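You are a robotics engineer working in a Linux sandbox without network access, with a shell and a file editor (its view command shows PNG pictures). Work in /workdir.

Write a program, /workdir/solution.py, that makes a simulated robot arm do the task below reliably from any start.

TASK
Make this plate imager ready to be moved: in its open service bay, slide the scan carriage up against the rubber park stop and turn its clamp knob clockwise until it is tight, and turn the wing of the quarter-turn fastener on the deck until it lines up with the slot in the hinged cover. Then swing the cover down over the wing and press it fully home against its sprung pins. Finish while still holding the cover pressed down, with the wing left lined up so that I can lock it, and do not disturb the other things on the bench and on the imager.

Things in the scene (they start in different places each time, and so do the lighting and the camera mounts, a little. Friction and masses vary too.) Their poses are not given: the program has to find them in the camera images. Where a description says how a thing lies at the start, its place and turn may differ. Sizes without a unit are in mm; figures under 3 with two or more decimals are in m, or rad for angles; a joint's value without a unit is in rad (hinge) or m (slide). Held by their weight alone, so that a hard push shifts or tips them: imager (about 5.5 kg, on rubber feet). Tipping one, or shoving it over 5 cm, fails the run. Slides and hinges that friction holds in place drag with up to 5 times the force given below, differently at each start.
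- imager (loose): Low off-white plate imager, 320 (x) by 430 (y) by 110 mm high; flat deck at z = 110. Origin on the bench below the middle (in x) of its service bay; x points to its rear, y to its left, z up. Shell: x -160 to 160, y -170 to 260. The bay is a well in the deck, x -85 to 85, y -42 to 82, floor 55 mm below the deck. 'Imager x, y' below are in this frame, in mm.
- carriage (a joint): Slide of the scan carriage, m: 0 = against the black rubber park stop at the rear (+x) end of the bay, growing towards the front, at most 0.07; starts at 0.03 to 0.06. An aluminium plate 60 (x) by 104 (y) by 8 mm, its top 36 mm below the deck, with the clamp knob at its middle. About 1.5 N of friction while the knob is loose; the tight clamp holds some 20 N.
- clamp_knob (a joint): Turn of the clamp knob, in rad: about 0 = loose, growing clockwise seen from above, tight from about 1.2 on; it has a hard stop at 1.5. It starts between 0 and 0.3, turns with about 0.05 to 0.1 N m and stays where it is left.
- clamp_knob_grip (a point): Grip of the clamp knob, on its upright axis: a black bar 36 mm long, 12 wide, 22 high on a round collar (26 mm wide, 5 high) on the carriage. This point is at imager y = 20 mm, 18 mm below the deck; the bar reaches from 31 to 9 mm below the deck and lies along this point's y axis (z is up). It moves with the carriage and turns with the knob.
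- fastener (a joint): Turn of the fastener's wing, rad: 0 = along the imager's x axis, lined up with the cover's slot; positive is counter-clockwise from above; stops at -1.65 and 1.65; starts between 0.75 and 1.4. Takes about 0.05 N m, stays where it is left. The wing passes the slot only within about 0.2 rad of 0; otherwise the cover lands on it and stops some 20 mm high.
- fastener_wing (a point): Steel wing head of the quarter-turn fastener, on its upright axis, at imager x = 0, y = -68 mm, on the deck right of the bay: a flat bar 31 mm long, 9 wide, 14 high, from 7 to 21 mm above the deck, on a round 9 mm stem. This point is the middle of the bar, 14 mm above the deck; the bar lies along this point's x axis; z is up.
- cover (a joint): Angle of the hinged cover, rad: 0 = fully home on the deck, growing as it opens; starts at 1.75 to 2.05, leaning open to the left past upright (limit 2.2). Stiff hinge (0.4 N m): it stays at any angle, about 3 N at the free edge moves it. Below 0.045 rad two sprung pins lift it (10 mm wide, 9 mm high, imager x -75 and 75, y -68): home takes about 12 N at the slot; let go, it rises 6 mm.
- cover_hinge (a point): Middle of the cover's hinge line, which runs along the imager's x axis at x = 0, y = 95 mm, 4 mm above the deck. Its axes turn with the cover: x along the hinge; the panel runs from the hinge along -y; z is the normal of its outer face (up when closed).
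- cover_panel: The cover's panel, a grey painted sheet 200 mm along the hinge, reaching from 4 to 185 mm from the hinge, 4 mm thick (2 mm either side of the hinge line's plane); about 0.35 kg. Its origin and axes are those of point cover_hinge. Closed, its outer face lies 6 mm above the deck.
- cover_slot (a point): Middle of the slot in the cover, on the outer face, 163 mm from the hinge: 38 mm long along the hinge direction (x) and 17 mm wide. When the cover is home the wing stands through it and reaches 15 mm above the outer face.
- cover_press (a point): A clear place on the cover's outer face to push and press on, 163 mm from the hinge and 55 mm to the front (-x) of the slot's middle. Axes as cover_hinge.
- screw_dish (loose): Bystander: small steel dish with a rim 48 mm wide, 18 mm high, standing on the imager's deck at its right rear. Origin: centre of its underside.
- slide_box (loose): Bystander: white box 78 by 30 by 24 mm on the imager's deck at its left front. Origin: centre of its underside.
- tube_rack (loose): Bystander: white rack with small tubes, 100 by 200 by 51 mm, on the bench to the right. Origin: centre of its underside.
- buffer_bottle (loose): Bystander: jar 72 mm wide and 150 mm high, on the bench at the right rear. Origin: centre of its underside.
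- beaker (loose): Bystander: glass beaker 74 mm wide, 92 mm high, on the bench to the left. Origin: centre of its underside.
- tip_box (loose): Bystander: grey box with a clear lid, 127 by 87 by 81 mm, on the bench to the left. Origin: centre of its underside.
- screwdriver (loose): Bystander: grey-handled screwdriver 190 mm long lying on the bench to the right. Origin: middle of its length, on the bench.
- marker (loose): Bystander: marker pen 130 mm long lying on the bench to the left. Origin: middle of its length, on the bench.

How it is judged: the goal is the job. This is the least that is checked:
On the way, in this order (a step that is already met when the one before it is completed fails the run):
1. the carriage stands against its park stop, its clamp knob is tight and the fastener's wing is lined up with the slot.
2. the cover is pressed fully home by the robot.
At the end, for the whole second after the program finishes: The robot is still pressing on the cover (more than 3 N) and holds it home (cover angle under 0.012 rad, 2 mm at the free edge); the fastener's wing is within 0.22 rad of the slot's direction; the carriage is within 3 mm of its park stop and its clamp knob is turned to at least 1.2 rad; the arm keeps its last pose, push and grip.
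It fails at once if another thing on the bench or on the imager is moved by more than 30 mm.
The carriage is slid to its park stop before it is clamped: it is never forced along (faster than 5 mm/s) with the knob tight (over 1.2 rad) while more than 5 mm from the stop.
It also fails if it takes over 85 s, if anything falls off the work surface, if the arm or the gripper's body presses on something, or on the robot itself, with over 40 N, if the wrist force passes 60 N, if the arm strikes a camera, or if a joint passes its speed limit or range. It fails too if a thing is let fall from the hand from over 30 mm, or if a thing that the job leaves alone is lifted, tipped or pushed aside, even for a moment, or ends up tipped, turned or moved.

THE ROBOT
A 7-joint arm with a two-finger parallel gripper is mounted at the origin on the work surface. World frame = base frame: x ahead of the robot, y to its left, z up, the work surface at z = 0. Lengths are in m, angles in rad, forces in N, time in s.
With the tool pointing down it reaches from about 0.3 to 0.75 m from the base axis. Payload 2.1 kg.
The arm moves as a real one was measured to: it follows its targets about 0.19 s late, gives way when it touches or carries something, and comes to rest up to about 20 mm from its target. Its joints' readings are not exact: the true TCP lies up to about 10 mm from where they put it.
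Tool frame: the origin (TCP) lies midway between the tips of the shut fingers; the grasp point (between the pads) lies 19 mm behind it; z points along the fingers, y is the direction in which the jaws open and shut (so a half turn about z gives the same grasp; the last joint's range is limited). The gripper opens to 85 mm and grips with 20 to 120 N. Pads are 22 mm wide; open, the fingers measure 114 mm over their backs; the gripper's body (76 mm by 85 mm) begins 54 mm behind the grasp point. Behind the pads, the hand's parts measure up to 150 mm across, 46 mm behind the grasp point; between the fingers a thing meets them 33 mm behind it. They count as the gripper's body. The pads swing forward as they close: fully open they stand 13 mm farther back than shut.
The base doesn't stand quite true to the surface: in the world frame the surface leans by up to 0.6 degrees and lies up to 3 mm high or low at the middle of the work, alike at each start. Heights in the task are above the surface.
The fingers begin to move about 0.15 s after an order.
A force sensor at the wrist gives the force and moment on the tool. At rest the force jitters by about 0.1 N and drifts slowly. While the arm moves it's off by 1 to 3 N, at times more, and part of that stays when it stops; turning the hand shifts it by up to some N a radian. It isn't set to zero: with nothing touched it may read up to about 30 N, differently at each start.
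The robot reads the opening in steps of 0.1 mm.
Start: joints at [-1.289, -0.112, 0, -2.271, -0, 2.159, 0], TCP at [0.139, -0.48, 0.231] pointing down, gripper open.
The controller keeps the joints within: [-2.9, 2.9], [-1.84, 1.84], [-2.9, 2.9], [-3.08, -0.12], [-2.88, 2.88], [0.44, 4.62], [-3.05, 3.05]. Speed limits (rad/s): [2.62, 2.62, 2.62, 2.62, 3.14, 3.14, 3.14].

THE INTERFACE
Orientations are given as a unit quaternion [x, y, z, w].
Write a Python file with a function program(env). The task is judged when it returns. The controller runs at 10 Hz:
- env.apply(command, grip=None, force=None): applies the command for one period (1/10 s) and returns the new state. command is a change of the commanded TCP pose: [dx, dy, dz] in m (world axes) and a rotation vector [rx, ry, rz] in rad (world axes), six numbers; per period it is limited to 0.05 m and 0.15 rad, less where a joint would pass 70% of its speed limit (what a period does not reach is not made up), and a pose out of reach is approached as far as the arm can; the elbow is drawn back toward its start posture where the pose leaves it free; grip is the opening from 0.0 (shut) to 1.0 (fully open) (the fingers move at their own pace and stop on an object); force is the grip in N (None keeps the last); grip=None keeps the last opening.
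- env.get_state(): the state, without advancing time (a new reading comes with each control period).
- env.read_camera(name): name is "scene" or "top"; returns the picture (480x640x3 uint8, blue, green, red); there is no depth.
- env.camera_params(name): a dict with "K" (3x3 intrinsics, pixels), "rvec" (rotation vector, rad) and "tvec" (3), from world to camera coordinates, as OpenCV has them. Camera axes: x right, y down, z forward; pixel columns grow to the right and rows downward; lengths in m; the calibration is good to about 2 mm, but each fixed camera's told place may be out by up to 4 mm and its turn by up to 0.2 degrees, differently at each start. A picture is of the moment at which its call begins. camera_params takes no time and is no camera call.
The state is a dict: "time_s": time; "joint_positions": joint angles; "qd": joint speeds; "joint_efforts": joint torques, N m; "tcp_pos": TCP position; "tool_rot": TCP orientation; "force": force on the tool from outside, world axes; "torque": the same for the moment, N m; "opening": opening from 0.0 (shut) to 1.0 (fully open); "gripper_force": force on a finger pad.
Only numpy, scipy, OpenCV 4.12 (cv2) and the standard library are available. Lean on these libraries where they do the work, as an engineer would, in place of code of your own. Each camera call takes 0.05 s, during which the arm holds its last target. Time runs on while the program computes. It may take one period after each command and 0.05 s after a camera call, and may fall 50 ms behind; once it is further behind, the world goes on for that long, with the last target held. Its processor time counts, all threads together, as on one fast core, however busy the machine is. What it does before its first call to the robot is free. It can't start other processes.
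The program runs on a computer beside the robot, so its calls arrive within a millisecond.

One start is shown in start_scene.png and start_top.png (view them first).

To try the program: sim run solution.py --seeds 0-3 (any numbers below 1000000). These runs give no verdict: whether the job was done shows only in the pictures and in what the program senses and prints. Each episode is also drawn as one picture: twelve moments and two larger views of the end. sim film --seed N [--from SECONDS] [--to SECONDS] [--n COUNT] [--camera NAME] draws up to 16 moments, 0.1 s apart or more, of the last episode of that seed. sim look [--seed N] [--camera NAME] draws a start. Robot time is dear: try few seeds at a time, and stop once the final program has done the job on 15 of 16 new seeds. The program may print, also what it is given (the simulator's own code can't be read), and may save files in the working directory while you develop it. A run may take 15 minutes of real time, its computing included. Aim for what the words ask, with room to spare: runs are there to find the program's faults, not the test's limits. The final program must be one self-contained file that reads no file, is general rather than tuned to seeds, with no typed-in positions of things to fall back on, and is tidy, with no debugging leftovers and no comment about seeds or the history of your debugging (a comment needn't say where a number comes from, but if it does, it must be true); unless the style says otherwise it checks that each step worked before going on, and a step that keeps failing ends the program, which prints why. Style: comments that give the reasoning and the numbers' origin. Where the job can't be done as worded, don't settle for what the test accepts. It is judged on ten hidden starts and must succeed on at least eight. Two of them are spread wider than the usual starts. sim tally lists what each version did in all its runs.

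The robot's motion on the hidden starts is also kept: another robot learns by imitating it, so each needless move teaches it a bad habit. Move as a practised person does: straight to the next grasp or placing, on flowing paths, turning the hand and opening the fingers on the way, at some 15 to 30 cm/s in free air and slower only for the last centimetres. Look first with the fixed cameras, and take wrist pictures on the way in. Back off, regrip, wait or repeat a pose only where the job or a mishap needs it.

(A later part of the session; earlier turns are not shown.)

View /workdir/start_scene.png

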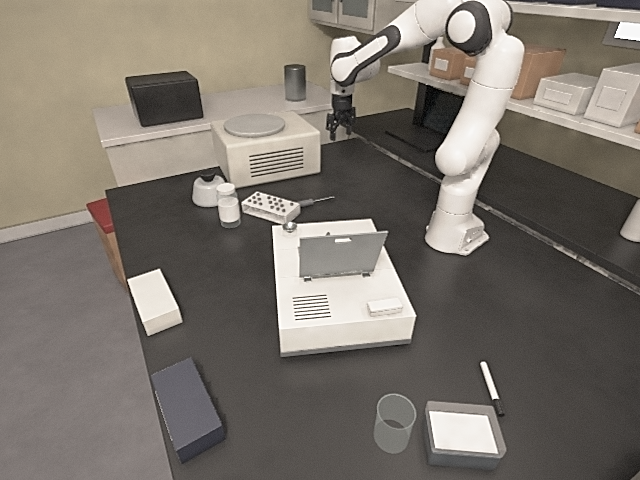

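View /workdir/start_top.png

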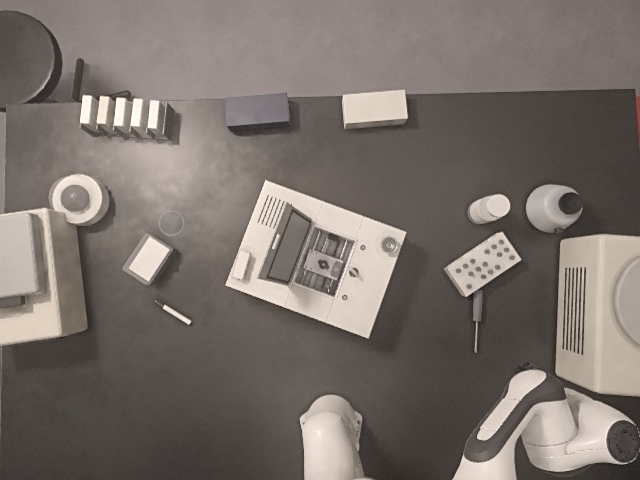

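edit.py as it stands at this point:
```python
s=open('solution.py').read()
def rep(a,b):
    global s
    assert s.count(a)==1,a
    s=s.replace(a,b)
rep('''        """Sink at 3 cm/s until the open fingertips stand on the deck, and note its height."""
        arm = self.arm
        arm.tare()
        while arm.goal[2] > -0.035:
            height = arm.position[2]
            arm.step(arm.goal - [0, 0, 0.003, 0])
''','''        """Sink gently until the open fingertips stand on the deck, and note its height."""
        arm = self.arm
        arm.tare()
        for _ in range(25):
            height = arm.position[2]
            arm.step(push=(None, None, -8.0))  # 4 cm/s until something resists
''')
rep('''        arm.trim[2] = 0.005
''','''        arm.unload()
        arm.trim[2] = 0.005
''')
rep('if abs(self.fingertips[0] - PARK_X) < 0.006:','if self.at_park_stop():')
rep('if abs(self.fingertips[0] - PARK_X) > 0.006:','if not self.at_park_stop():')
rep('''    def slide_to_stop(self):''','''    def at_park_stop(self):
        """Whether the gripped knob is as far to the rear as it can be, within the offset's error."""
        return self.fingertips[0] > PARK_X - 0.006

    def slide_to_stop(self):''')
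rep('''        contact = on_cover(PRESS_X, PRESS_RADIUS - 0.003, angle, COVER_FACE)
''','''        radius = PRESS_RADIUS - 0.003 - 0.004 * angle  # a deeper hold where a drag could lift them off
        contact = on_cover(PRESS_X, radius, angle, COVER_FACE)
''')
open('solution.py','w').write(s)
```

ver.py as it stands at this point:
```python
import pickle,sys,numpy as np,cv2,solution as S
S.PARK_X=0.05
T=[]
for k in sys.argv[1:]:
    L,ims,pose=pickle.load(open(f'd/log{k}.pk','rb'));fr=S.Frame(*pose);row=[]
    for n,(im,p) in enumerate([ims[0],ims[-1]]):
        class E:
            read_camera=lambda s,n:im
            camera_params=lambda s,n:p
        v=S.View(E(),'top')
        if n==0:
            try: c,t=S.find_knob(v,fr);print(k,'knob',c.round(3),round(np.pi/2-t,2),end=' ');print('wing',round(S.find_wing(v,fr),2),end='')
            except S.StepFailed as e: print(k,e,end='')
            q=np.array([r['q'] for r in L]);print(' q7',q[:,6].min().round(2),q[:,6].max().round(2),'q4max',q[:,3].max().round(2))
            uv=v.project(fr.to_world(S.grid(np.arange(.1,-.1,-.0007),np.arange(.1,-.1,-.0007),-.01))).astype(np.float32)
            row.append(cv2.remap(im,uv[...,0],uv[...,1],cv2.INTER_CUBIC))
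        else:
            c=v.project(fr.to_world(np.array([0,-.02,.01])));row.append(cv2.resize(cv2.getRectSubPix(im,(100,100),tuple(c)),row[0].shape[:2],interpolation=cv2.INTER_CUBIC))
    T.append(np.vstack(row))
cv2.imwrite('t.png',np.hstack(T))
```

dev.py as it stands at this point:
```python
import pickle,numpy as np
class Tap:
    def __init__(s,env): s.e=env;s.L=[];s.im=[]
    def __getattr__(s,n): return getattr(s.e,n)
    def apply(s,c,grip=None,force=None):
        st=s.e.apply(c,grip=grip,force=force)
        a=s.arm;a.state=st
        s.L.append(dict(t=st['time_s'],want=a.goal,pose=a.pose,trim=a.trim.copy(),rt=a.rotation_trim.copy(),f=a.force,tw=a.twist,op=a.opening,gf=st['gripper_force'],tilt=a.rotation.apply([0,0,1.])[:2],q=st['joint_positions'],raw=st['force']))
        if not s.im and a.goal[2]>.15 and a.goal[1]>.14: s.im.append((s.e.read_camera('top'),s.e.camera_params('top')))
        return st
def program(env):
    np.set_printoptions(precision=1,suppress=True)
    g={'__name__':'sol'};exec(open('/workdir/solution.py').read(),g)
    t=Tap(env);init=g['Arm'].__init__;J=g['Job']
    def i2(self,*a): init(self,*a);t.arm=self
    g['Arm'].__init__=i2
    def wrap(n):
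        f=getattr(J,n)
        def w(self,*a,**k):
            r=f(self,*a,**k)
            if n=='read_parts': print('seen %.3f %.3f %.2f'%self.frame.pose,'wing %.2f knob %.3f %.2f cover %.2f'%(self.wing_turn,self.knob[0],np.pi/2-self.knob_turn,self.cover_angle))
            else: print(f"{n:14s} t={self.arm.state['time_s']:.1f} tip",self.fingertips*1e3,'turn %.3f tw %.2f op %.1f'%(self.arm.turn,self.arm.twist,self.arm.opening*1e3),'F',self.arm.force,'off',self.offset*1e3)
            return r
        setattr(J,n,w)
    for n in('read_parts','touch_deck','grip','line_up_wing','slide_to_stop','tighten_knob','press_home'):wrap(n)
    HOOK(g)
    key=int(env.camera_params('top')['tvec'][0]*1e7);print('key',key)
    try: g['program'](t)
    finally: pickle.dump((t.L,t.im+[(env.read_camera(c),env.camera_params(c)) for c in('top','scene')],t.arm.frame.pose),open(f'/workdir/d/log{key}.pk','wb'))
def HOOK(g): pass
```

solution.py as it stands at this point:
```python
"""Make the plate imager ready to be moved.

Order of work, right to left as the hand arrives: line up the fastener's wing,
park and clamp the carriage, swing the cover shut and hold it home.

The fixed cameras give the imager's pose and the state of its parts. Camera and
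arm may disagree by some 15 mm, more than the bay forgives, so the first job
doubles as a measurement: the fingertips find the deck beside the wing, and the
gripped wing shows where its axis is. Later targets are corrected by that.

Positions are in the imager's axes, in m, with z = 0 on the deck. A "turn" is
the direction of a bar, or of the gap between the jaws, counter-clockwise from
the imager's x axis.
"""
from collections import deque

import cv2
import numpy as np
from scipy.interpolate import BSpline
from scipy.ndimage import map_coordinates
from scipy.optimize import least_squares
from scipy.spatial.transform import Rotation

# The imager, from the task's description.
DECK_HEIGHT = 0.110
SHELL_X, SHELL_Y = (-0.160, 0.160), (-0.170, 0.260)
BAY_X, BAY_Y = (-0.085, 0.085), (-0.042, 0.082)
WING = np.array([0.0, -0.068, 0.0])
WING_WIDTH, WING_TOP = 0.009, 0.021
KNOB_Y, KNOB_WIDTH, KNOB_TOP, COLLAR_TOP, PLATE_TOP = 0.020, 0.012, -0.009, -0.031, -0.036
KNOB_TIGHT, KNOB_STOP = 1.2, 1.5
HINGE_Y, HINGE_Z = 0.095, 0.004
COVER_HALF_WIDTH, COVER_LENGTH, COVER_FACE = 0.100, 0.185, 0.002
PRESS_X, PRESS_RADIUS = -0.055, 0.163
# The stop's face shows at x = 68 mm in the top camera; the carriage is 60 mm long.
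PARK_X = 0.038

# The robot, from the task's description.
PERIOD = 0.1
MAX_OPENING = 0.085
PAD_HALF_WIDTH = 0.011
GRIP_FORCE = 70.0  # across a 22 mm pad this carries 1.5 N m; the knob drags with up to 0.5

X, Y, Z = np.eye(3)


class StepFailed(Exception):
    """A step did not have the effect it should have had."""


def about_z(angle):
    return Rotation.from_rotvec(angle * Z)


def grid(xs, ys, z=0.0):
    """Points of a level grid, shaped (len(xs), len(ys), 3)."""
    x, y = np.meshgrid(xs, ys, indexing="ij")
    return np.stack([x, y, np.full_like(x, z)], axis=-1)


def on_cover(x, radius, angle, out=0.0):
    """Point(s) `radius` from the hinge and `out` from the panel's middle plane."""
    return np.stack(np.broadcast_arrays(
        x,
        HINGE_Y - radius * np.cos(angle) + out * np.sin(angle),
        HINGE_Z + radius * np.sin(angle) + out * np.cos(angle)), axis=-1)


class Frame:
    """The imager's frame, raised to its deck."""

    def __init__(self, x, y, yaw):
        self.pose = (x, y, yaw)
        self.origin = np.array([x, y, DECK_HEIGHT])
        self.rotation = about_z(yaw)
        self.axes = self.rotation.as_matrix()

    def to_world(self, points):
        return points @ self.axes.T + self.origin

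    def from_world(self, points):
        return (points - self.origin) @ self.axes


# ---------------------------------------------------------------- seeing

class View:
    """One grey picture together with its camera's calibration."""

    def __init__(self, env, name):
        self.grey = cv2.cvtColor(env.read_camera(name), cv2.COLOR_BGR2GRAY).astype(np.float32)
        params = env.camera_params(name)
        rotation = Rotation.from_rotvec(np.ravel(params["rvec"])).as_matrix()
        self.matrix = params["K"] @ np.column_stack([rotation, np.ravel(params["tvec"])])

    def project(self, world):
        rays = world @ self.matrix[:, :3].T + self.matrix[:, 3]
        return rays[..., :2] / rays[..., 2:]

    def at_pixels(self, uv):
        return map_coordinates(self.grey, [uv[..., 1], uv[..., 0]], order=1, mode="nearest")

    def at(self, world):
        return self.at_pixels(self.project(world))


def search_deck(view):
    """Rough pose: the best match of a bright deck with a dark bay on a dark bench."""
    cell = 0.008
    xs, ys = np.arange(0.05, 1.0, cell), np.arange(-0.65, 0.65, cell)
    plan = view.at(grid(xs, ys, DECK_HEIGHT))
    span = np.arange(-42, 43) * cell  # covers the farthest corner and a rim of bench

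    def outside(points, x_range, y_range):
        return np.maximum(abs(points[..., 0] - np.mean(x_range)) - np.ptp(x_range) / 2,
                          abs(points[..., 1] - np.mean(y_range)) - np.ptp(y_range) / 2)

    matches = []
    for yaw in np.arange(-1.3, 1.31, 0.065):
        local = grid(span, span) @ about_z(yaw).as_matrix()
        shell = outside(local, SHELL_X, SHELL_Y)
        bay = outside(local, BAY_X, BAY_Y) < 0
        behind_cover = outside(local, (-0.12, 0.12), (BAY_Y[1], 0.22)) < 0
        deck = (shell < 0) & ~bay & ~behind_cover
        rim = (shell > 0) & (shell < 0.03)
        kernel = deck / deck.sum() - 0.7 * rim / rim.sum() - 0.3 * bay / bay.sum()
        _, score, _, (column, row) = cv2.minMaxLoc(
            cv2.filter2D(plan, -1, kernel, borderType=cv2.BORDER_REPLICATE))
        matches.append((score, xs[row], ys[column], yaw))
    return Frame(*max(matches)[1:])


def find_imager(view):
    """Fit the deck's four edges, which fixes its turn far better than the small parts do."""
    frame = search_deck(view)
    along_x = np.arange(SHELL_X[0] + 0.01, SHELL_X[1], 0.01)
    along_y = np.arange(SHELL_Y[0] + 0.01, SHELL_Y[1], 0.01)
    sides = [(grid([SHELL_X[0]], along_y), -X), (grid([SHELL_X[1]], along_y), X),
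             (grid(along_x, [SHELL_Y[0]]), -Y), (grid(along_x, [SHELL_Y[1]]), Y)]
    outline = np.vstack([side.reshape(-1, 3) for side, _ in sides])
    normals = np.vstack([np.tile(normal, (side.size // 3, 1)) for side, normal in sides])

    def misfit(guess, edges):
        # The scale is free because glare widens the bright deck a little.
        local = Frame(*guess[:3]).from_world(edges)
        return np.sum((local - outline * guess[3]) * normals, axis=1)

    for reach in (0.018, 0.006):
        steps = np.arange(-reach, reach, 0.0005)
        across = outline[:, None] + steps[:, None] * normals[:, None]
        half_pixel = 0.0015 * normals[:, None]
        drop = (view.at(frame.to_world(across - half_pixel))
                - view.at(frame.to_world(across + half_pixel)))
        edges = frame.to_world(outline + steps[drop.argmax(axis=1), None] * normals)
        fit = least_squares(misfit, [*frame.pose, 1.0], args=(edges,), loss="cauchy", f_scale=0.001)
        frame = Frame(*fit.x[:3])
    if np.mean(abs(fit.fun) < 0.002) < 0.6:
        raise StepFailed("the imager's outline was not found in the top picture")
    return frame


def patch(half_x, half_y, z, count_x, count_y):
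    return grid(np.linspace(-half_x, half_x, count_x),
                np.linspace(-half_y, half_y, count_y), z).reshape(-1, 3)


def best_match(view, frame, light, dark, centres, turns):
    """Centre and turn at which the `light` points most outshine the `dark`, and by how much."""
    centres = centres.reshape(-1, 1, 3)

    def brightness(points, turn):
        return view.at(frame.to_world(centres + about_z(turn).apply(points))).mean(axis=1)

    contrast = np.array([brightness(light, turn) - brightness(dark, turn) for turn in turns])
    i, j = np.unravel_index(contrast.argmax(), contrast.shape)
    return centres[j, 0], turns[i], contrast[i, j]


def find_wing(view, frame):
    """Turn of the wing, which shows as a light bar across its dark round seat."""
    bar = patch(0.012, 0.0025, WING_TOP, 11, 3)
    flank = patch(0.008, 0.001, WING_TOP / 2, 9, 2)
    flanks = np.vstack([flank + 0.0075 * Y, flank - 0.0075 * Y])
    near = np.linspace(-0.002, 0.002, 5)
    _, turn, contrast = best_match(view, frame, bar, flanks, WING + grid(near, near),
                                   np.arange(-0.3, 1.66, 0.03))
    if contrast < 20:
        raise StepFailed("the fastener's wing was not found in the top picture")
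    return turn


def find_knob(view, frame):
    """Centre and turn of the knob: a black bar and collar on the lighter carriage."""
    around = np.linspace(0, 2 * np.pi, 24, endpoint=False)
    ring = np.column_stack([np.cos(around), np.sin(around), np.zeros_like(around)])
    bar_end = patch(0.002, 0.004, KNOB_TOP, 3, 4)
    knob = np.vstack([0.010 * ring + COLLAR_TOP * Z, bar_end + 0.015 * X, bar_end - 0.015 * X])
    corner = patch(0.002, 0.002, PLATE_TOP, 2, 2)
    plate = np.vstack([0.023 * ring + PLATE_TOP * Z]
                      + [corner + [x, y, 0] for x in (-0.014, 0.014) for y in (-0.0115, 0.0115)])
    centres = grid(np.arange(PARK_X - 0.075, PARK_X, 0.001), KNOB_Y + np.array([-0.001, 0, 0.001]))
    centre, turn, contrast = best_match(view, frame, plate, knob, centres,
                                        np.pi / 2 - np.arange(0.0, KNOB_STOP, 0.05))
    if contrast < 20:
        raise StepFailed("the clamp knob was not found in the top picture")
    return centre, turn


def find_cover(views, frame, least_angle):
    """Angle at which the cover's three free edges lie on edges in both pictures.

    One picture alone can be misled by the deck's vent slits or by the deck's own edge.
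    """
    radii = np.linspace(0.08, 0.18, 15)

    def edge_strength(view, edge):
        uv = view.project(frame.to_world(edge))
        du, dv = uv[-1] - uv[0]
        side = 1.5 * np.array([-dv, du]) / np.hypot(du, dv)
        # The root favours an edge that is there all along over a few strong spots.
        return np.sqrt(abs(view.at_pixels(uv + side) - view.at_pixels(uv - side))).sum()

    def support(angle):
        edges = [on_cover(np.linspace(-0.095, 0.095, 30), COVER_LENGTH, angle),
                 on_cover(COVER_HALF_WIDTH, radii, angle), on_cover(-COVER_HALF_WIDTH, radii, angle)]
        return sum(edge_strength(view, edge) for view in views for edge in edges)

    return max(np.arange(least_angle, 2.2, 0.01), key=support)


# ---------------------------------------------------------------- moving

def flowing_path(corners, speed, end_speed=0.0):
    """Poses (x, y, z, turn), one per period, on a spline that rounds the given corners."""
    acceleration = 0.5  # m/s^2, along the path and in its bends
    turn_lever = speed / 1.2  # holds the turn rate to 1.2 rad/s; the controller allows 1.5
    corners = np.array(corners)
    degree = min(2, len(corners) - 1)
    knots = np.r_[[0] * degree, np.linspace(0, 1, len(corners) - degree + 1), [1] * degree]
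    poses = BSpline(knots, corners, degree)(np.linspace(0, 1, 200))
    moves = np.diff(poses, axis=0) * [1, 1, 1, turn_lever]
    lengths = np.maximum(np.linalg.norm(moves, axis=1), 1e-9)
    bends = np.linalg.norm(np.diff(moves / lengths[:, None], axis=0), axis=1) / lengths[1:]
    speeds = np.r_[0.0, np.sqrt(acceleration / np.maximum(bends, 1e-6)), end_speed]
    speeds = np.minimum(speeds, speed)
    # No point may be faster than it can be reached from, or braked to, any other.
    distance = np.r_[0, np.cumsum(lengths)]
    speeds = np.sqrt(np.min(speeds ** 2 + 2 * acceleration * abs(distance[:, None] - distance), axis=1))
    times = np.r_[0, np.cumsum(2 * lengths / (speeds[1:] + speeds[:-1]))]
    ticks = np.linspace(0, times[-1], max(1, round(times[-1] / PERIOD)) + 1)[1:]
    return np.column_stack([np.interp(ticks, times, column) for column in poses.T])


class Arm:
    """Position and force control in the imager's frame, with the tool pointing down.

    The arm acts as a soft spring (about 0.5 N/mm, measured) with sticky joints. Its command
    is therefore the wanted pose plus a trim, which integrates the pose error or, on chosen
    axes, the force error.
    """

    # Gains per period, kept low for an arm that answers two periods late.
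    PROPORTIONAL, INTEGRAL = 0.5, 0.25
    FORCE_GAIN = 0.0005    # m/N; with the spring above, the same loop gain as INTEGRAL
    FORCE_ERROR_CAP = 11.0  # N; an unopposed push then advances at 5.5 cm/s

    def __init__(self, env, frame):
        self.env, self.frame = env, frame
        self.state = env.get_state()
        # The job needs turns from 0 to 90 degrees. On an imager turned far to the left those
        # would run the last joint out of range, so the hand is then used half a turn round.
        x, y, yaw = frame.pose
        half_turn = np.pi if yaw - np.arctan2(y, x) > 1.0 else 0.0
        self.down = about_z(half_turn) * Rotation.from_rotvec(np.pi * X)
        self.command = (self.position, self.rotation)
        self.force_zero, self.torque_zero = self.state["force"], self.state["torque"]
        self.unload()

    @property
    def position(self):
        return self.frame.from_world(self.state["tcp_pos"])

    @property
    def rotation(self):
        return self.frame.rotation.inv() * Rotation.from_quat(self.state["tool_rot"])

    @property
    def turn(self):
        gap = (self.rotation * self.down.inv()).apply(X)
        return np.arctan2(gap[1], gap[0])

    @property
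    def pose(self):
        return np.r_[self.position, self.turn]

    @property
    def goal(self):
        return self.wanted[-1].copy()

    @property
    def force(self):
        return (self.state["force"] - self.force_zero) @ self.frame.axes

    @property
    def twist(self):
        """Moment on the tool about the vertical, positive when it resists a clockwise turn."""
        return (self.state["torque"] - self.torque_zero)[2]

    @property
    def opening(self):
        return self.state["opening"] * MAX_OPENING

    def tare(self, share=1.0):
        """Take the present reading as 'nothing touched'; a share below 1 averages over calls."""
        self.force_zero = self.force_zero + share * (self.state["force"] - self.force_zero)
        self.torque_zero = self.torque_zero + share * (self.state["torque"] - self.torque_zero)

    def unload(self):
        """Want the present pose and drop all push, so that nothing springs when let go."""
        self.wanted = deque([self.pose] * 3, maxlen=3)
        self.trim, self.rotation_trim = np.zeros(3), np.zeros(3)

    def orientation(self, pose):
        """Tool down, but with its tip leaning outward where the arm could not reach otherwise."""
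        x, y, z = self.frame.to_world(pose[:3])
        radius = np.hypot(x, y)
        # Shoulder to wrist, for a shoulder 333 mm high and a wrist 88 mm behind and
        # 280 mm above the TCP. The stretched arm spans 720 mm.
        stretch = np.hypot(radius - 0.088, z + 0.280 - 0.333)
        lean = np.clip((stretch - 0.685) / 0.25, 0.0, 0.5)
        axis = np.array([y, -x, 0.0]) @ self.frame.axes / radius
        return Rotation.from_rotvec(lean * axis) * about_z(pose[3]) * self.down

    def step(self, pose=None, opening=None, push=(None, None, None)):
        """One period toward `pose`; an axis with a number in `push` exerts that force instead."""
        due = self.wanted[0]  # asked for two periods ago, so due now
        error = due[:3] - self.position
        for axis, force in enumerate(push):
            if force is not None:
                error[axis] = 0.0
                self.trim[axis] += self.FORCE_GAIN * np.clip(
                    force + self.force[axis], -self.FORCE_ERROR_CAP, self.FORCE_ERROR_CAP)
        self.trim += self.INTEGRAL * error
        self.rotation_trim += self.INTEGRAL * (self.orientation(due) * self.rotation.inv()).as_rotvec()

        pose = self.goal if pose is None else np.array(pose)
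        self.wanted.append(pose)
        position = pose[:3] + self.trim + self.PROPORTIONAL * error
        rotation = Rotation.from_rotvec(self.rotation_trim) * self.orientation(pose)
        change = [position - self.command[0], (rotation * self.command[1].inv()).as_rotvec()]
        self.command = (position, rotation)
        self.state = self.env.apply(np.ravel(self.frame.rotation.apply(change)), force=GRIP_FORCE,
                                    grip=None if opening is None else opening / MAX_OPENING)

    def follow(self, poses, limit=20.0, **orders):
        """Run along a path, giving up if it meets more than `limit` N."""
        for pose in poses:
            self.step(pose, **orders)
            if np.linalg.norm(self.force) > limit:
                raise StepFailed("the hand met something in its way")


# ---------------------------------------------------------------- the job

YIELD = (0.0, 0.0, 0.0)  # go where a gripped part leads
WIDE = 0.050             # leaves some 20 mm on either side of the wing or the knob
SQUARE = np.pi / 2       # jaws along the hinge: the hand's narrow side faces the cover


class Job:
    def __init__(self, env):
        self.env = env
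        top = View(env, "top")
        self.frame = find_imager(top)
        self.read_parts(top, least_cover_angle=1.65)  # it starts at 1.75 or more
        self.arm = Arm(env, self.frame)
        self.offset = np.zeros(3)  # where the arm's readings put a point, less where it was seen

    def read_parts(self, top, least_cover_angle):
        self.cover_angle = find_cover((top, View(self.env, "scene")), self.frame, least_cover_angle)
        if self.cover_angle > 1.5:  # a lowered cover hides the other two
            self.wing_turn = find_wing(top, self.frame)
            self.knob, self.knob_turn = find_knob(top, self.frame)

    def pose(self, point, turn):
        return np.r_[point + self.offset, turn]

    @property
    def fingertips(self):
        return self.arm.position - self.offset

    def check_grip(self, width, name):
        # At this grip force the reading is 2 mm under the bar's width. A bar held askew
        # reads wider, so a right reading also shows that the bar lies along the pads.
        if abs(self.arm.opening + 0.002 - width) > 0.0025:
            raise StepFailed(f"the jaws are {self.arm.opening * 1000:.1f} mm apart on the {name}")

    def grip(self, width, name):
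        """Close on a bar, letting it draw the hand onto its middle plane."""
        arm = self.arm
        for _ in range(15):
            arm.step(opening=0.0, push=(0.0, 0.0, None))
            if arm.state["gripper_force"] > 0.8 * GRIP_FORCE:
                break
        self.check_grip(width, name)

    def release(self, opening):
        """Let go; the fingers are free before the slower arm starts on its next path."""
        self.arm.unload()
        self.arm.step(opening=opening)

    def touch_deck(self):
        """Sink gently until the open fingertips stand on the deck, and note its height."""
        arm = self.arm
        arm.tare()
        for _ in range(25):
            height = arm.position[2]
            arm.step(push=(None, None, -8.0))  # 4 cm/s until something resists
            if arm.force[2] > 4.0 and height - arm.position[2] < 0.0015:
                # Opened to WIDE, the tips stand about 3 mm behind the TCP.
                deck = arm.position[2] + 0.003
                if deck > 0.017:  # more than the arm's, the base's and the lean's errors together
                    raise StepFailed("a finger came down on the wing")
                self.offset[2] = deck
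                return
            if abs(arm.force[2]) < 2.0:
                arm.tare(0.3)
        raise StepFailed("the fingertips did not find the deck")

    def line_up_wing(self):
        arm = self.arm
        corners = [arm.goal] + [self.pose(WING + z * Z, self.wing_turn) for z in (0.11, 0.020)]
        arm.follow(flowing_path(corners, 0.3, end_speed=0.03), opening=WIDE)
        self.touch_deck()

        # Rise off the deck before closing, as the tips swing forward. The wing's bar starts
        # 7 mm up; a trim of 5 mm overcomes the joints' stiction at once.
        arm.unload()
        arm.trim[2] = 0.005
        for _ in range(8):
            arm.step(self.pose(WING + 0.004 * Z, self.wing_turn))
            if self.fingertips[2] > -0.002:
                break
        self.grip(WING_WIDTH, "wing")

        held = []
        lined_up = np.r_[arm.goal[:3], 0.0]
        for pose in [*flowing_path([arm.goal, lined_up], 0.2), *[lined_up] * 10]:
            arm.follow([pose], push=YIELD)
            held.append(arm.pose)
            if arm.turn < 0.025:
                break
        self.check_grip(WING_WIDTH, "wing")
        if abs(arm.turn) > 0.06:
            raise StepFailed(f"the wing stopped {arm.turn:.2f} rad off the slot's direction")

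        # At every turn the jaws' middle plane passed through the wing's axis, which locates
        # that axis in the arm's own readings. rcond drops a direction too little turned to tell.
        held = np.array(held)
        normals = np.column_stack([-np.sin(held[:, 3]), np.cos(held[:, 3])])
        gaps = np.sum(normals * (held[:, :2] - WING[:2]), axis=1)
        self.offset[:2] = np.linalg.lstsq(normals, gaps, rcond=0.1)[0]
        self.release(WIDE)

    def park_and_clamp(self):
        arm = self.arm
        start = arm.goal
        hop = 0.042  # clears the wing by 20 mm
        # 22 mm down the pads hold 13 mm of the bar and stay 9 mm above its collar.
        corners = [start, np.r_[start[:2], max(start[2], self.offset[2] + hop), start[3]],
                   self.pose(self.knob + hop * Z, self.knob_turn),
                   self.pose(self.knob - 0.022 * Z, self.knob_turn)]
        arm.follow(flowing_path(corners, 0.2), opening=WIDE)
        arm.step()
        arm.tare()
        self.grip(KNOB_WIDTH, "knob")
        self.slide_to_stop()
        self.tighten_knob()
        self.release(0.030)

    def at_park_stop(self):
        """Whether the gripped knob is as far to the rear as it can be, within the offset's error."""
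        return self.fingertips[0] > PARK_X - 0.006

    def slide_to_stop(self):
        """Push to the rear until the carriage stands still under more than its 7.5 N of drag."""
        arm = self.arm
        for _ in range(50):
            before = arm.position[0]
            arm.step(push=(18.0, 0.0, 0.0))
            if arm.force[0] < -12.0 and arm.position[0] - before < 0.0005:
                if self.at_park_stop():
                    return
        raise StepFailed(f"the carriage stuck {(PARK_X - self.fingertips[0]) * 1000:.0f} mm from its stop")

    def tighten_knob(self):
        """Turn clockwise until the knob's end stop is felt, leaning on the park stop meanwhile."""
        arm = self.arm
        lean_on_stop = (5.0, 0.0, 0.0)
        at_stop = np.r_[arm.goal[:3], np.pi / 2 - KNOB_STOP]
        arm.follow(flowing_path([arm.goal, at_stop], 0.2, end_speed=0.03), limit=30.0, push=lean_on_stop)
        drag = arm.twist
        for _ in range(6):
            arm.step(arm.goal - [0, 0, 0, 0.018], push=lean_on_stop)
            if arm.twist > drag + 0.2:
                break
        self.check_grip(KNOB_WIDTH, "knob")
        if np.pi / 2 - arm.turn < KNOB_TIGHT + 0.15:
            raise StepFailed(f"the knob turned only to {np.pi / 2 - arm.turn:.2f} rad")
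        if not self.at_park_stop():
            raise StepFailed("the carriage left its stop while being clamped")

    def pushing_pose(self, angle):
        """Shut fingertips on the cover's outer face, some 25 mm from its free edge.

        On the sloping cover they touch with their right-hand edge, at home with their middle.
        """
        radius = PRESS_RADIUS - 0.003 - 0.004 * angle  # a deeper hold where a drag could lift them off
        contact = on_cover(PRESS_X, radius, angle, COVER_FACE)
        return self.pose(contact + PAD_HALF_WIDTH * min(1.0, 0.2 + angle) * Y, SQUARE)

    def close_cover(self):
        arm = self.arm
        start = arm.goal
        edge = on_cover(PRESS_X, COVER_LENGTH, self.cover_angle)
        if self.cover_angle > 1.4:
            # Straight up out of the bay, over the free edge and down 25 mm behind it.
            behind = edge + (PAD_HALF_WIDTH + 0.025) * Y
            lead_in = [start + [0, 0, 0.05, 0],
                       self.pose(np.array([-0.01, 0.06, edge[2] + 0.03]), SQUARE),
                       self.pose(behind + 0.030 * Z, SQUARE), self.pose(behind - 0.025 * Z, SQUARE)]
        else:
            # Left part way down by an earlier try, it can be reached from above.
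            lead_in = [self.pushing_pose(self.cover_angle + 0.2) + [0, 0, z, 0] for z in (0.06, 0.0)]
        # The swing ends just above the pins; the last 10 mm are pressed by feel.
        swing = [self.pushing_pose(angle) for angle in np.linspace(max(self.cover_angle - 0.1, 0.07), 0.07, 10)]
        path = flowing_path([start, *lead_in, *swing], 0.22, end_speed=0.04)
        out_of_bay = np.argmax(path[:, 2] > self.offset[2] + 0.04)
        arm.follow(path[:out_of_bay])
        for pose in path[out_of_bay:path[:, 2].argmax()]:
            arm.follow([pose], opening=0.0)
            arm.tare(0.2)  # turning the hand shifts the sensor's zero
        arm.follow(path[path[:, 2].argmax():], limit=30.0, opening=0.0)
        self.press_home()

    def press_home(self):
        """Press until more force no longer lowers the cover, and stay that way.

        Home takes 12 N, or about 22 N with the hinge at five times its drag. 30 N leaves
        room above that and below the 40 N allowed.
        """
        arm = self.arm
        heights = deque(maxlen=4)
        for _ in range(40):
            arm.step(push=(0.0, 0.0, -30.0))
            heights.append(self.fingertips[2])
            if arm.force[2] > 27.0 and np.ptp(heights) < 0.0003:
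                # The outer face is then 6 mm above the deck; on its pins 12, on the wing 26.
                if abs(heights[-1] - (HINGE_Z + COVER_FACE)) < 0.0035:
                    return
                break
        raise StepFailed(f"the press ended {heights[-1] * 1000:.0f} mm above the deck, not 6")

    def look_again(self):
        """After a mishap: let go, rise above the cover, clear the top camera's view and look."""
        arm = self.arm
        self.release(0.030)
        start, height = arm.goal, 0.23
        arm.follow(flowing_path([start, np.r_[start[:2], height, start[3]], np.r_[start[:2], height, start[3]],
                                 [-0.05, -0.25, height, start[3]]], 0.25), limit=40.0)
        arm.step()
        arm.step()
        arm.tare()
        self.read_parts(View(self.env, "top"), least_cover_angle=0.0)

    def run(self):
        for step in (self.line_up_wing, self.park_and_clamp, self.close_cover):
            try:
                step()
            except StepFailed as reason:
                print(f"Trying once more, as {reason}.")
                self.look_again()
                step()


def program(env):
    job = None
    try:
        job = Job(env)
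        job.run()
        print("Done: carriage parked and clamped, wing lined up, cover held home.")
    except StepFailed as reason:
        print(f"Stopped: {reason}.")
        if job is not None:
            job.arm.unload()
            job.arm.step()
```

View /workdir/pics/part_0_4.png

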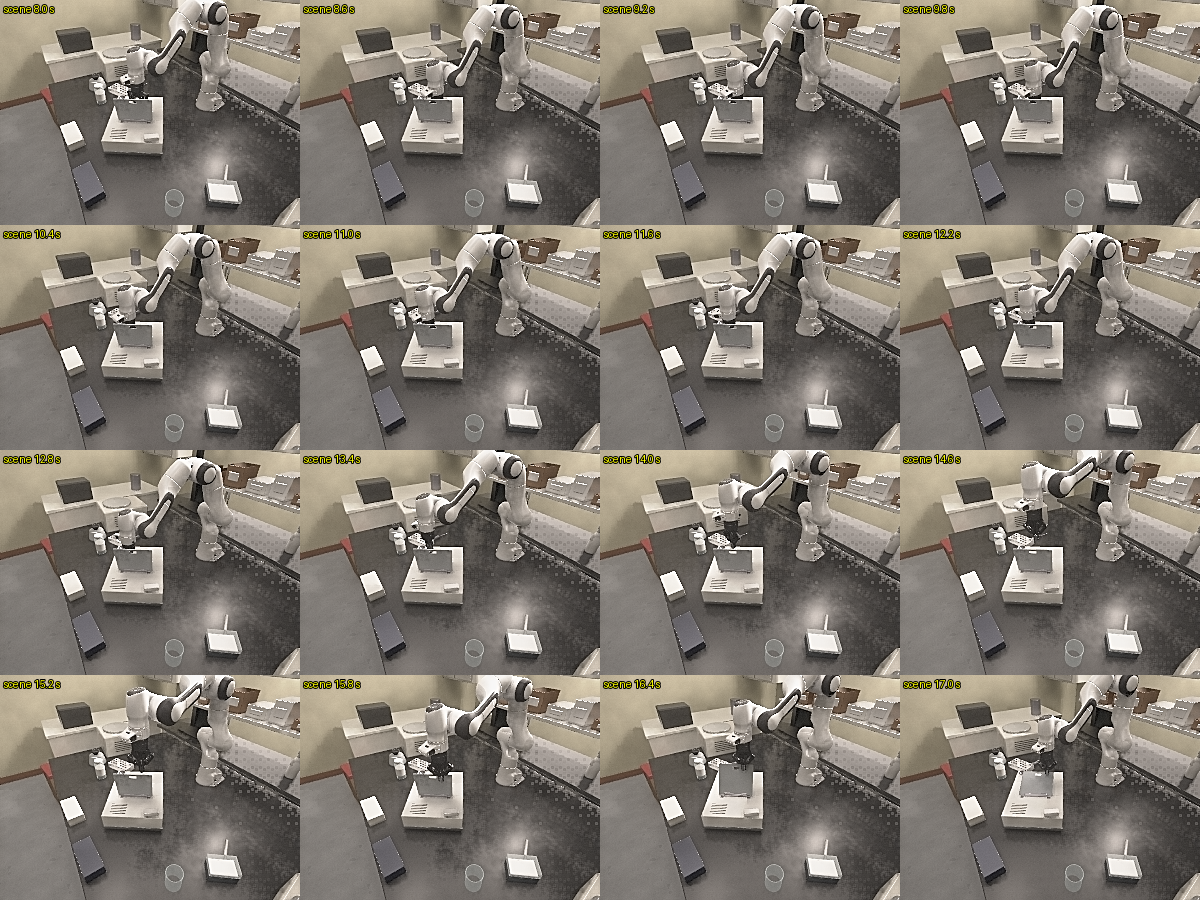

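```bash
cd /workdir; cat > edit.py <<'E'
s=open('solution.py').read()
def rep(a,b):
    global s
    assert s.count(a)==1,a
    s=s.replace(a,b)
rep('''            if arm.force[2] > 4.0 and height - arm.position[2] < 0.0015:
                # Opened to WIDE, the tips stand about 3 mm behind the TCP.
                deck = arm.position[2] + 0.003
''','''            if height - arm.position[2] > 0.0015:
                arm.tare(0.3)  # still sinking, so whatever the sensor reads is its own error
            elif arm.force[2] > 4.0:
                # The open tips stand behind the TCP: 2 mm at WIDE (measured), 13 mm fully open.
                deck = arm.position[2] + np.interp(arm.opening, (WIDE, MAX_OPENING), (0.002, 0.013))
''')
rep('''            if abs(arm.force[2]) < 2.0:
                arm.tare(0.3)
''','')
rep('''        arm = self.arm
        for _ in range(15):
''','''        arm = self.arm
        arm.step(opening=0.0)
        arm.tare()  # the arm has all but stopped and the fingers have yet to move
        for _ in range(15):
''')
rep('arm.step(opening=0.0, push=(0.0, 0.0, None))','arm.step(push=(0.0, 0.0, None))')
rep('''        arm.step()
        arm.tare()
        self.grip(KNOB_WIDTH''','''        arm.step()  # the lagging arm is still on its way down
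        self.grip(KNOB_WIDTH''')
rep('# 22 mm down the pads hold 13 mm of the bar and stay 9 mm above its collar.','# 21 mm down the pads hold 12 mm of the bar and stay 10 mm above its collar.')
rep('self.knob - 0.022 * Z','self.knob - 0.021 * Z')
rep('''        arm.follow(flowing_path(corners, 0.3, end_speed=0.03), opening=WIDE)
''','''        # A second try opens fully, in case the first one missed the wing sideways.
        arm.follow(flowing_path(corners, 0.3, end_speed=0.03), opening=MAX_OPENING if self.mishap else WIDE)
''')
rep('''        self.env = env
        top = View(env, "top")
        self.frame = find_imager(top)
        self.read_parts(top, least_cover_angle=1.65)  # it starts at 1.75 or more
''','''        self.env = env
        self.mishap = False
        top = View(env, "top")
        self.frame = find_imager(top)
        self.read_parts(top)
''')
rep('''    def read_parts(self, top, least_cover_angle):
        self.cover_angle = find_cover((top, View(self.env, "scene")), self.frame, least_cover_angle)
        if self.cover_angle > 1.5:  # a lowered cover hides the other two
            self.wing_turn = find_wing(top, self.frame)
            self.knob, self.knob_turn = find_knob(top, self.frame)
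''','''    def read_parts(self, top):
        """Search the parts' starting ranges, with a margin, or after a mishap their whole travel."""
        if self.mishap:
            cover, wing, knob = (0.0, 2.2), (-1.57, 1.65), (0.0, KNOB_STOP)
        else:
            cover, wing, knob = (1.65, 2.2), (0.6, 1.55), (0.0, 0.45)
        self.cover_angle = find_cover((top, View(self.env, "scene")), self.frame, cover)
        if self.cover_angle > 1.5:  # a lowered cover hides the other two
            self.wing_turn = find_wing(top, self.frame, wing)
            self.knob, self.knob_turn = find_knob(top, self.frame, knob)
'''.replace('(-1.57, 1.65)','(-0.5, 1.65)').replace('their whole travel','wherever a try may leave them'))
rep('def find_wing(view, frame):','def find_wing(view, frame, limits):')
rep('''WING + grid(near, near),
                                   np.arange(-0.3, 1.66, 0.03))''','''WING + grid(near, near),
                                   np.arange(*limits, 0.03))''')
rep('def find_knob(view, frame):','def find_knob(view, frame, limits):')
rep('np.arange(0.0, KNOB_STOP, 0.05)','np.arange(*limits, 0.05)')
rep('def find_cover(views, frame, least_angle):','def find_cover(views, frame, limits):')
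rep('np.arange(least_angle, 2.2, 0.01)','np.arange(*limits, 0.01)')
rep('''        arm.step()
        arm.step()
        arm.tare()
        self.read_parts(View(self.env, "top"), least_cover_angle=0.0)''','''        arm.follow([arm.goal] * 2, limit=40.0)
        arm.tare()
        self.read_parts(View(self.env, "top"))''')
rep('''        start, height = arm.goal, 0.23
        arm.follow(flowing_path([start, np.r_[start[:2], height, start[3]], np.r_[start[:2], height, start[3]],
                                 [-0.05, -0.25, height, start[3]]], 0.25), limit=40.0)
        arm.follow([arm.goal] * 2, limit=40.0)
''','''        self.mishap = True
        start = arm.goal
        height = HINGE_Z + COVER_LENGTH + 0.04
        risen = np.r_[start[:2], height, start[3]]
        aside = np.array([-0.05, SHELL_Y[0] - 0.08, height, start[3]])
        # The doubled corner keeps the rise upright all the way.
        arm.follow([*flowing_path([start, risen, risen, aside], 0.25), aside, aside], limit=40.0)
''')
rep('''        swing = [self.pushing_pose(angle) for angle in np.linspace(max(self.cover_angle - 0.1, 0.07), 0.07, 10)]
''','''        angles = np.linspace(max(self.cover_angle - 0.1, 0.08), 0.07, 10)
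        swing = [self.pushing_pose(angle) for angle in angles]
''')
rep('''        arm.follow(path[:out_of_bay])
        for pose in path[out_of_bay:path[:, 2].argmax()]:''','''        summit = path[:, 2].argmax()
        arm.follow(path[:out_of_bay])
        for pose in path[out_of_bay:summit]:''')
rep('path[path[:, 2].argmax():]','path[summit:]')
open('solution.py','w').write(s)
E
python3 edit.py
sed -i 's/S.find_knob(v,fr)/S.find_knob(v,fr,(0,1.6))/; s/S.find_wing(v,fr)/S.find_wing(v,fr,(-.5,1.6))/' ver.py
# fault A: frame 27 mm off (finger lands on the wing), hand used half a turn round, lean forced
{ cat dev.py; cat <<'E'
def HOOK(g):
    fi=g['find_imager'];A=g['Arm'];J=g['Job']
    i0=A.__init__
    def i(self,env,frame):
        f=g['Frame'](*(np.array(frame.pose)+[.024,0,0]))
        i0(self,env,f);self.down=g['about_z'](np.pi)*self.down;self.unload()
    A.__init__=i
E
} > fa.py
# fault B: knob misread (closed on nothing) and the cover left half way once; lean forced
{ sed "s#exec(open('/workdir/solution.py').read(),g)#exec(open('/workdir/solution.py').read().replace('stretch - 0.685','stretch - 0.61'),g)#" dev.py; cat <<'E'
def HOOK(g):
    J=g['Job'];rp=J.read_parts;A=g['Arm'];fo=A.follow;st={'c':0}
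    def r(self,top):
        rp(self,top)
        if not self.mishap:self.knob=self.knob+[.03,0,0]
    J.read_parts=r
    def f(self,poses,**k):
        if k.get('opening')==0.0 and len(poses)>5 and not st['c']:
            st['c']=1;fo(self,poses[:-7],**k);raise g['StepFailed']('injected')
        fo(self,poses,**k)
    A.follow=f
E
} > fb.py
sim run fa.py --seeds 6; sim run fb.py --seeds 0
cat > sh.py <<'E'
import pickle,sys,numpy as np,solution as S
for k in ['354486','289805','64992','-72660','40872']:
    L,ims,pose=pickle.load(open(f'd/log{k}.pk','rb'));im,p=ims[1]
    class E:
        read_camera=lambda s,n:im
        camera_params=lambda s,n:p
    S.search_deck=lambda v:S.Frame(*pose)
    try:print(k,((np.array(S.find_imager(S.View(E(),'top')).pose)-pose)*1e3).round(1))
    except Exception as e:print(e)
E
python3 sh.py
```

```text
seed 6: ran (20.12 s, 0.07 s of it while the program computed)
  peaks (forces smoothed over 0.04 s; joint_speed as a share of its limit): {'wrist_N': 28.86, 'joint_speed': 0.37}
  printed:
    key 64992
    seen 0.565 0.115 0.46 wing 1.29 knob -0.005 0.05 cover 2.01
    touch_deck     t=4.1 tip [  2.2 -71.5  -2. ] turn 1.294 tw -0.06 op 50.0 F [-3.6  1.1  5. ] off [0.  0.  3.4]
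    grip           t=4.8 tip [-17.2 -64.7   2.9] turn 1.289 tw 0.09 op 7.3 F [-6.9  2.2  4.2] off [0.  0.  3.4]
    line_up_wing   t=6.6 tip [ -1.  -67.9   3.4] turn 0.002 tw 0.68 op 7.3 F [ 0.9 -1.  -1. ] off [-16.9   4.4   3.4]
    grip           t=9.2 tip [ -5.1  22.4 -22.9] turn 1.535 tw -0.05 op 10.0 F [-2.5  0.6  0.6] off [-16.9   4.4   3.4]
    slide_to_stop  t=10.7 tip [ 40.7  21.8 -22.6] turn 1.519 tw 0.06 op 10.0 F [-14.7   0.1   2.4] off [-16.9   4.4   3.4]
    tighten_knob   t=12.7 tip [ 42.   19.9 -22.1] turn 0.035 tw 0.94 op 10.0 F [-6.3 -0.5  0.2] off [-16.9   4.4   3.4]
    press_home     t=18.7 tip [-54.6 -64.3   6.5] turn 1.570 tw -0.07 op -0.0 F [-3.3  1.1 27.6] off [-16.9   4.4   3.4]
    Done: carriage parked and clamped, wing lined up, cover held home.
seed 6 drawn, picture: /workdir/pics/film_18_6.png
1 run
seed 0: ran (31.09 s, 0.14 s of it while the program computed)
  peaks (forces smoothed over 0.04 s; joint_speed as a share of its limit): {'wrist_N': 33.46, 'joint_speed': 0.37}
  printed:
    key 178833
    seen 0.525 -0.020 -0.36 wing 1.14 knob -0.016 0.30 cover 1.96
    touch_deck     t=4.0 tip [  5.4 -69.1  -2. ] turn 1.151 tw -0.07 op 50.0 F [-3.9 -1.6  9. ] off [0.  0.  4.6]
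    grip           t=4.7 tip [  5.6 -68.3   4. ] turn 1.143 tw -0.02 op 7.0 F [ 1.5  0.4 -3.7] off [0.  0.  4.6]
    line_up_wing   t=6.4 tip [  6.4 -68.    4. ] turn 0.002 tw 0.15 op 7.0 F [-0.7  2.  -0.3] off [ 3.  -5.9  4.6]
    Trying once more, as the jaws are 0.1 mm apart on the knob.
    seen 0.525 -0.020 -0.36 wing 0.01 knob 0.016 0.25 cover 1.97
    grip           t=16.3 tip [ 20.1  23.  -22. ] turn 1.322 tw -0.01 op 10.0 F [-2.5 -1.2  0. ] off [ 3.  -5.9  4.6]
    slide_to_stop  t=17.3 tip [ 40.6  22.7 -21.6] turn 1.310 tw -0.02 op 10.0 F [-12.7  -0.4   2.2] off [ 3.  -5.9  4.6]
    tighten_knob   t=19.0 tip [ 42.2  20.4 -21.4] turn 0.058 tw 0.37 op 10.0 F [-3.8  0.9 -0.2] off [ 3.  -5.9  4.6]
    Trying once more, as injected.
    seen 0.525 -0.020 -0.36 wing 0.01 knob 0.016 0.25 cover 0.80
    press_home     t=29.7 tip [-55.3 -58.7   5.7] turn 1.583 tw -0.04 op -0.0 F [-7.  -0.5 28.5] off [ 3.  -5.9  4.6]
    Done: carriage parked and clamped, wing lined up, cover held home.
seed 0 drawn, picture: /workdir/pics/film_19_0.png
1 run
354486 [0.1 0.  0.2]
289805 [-0.5  0.3 -1.2]
64992 [-23.9   0.2  -0. ]
-72660 [-0.2  0.3 -0.5]
40872 [-0.2 -0.1  0. ]
```

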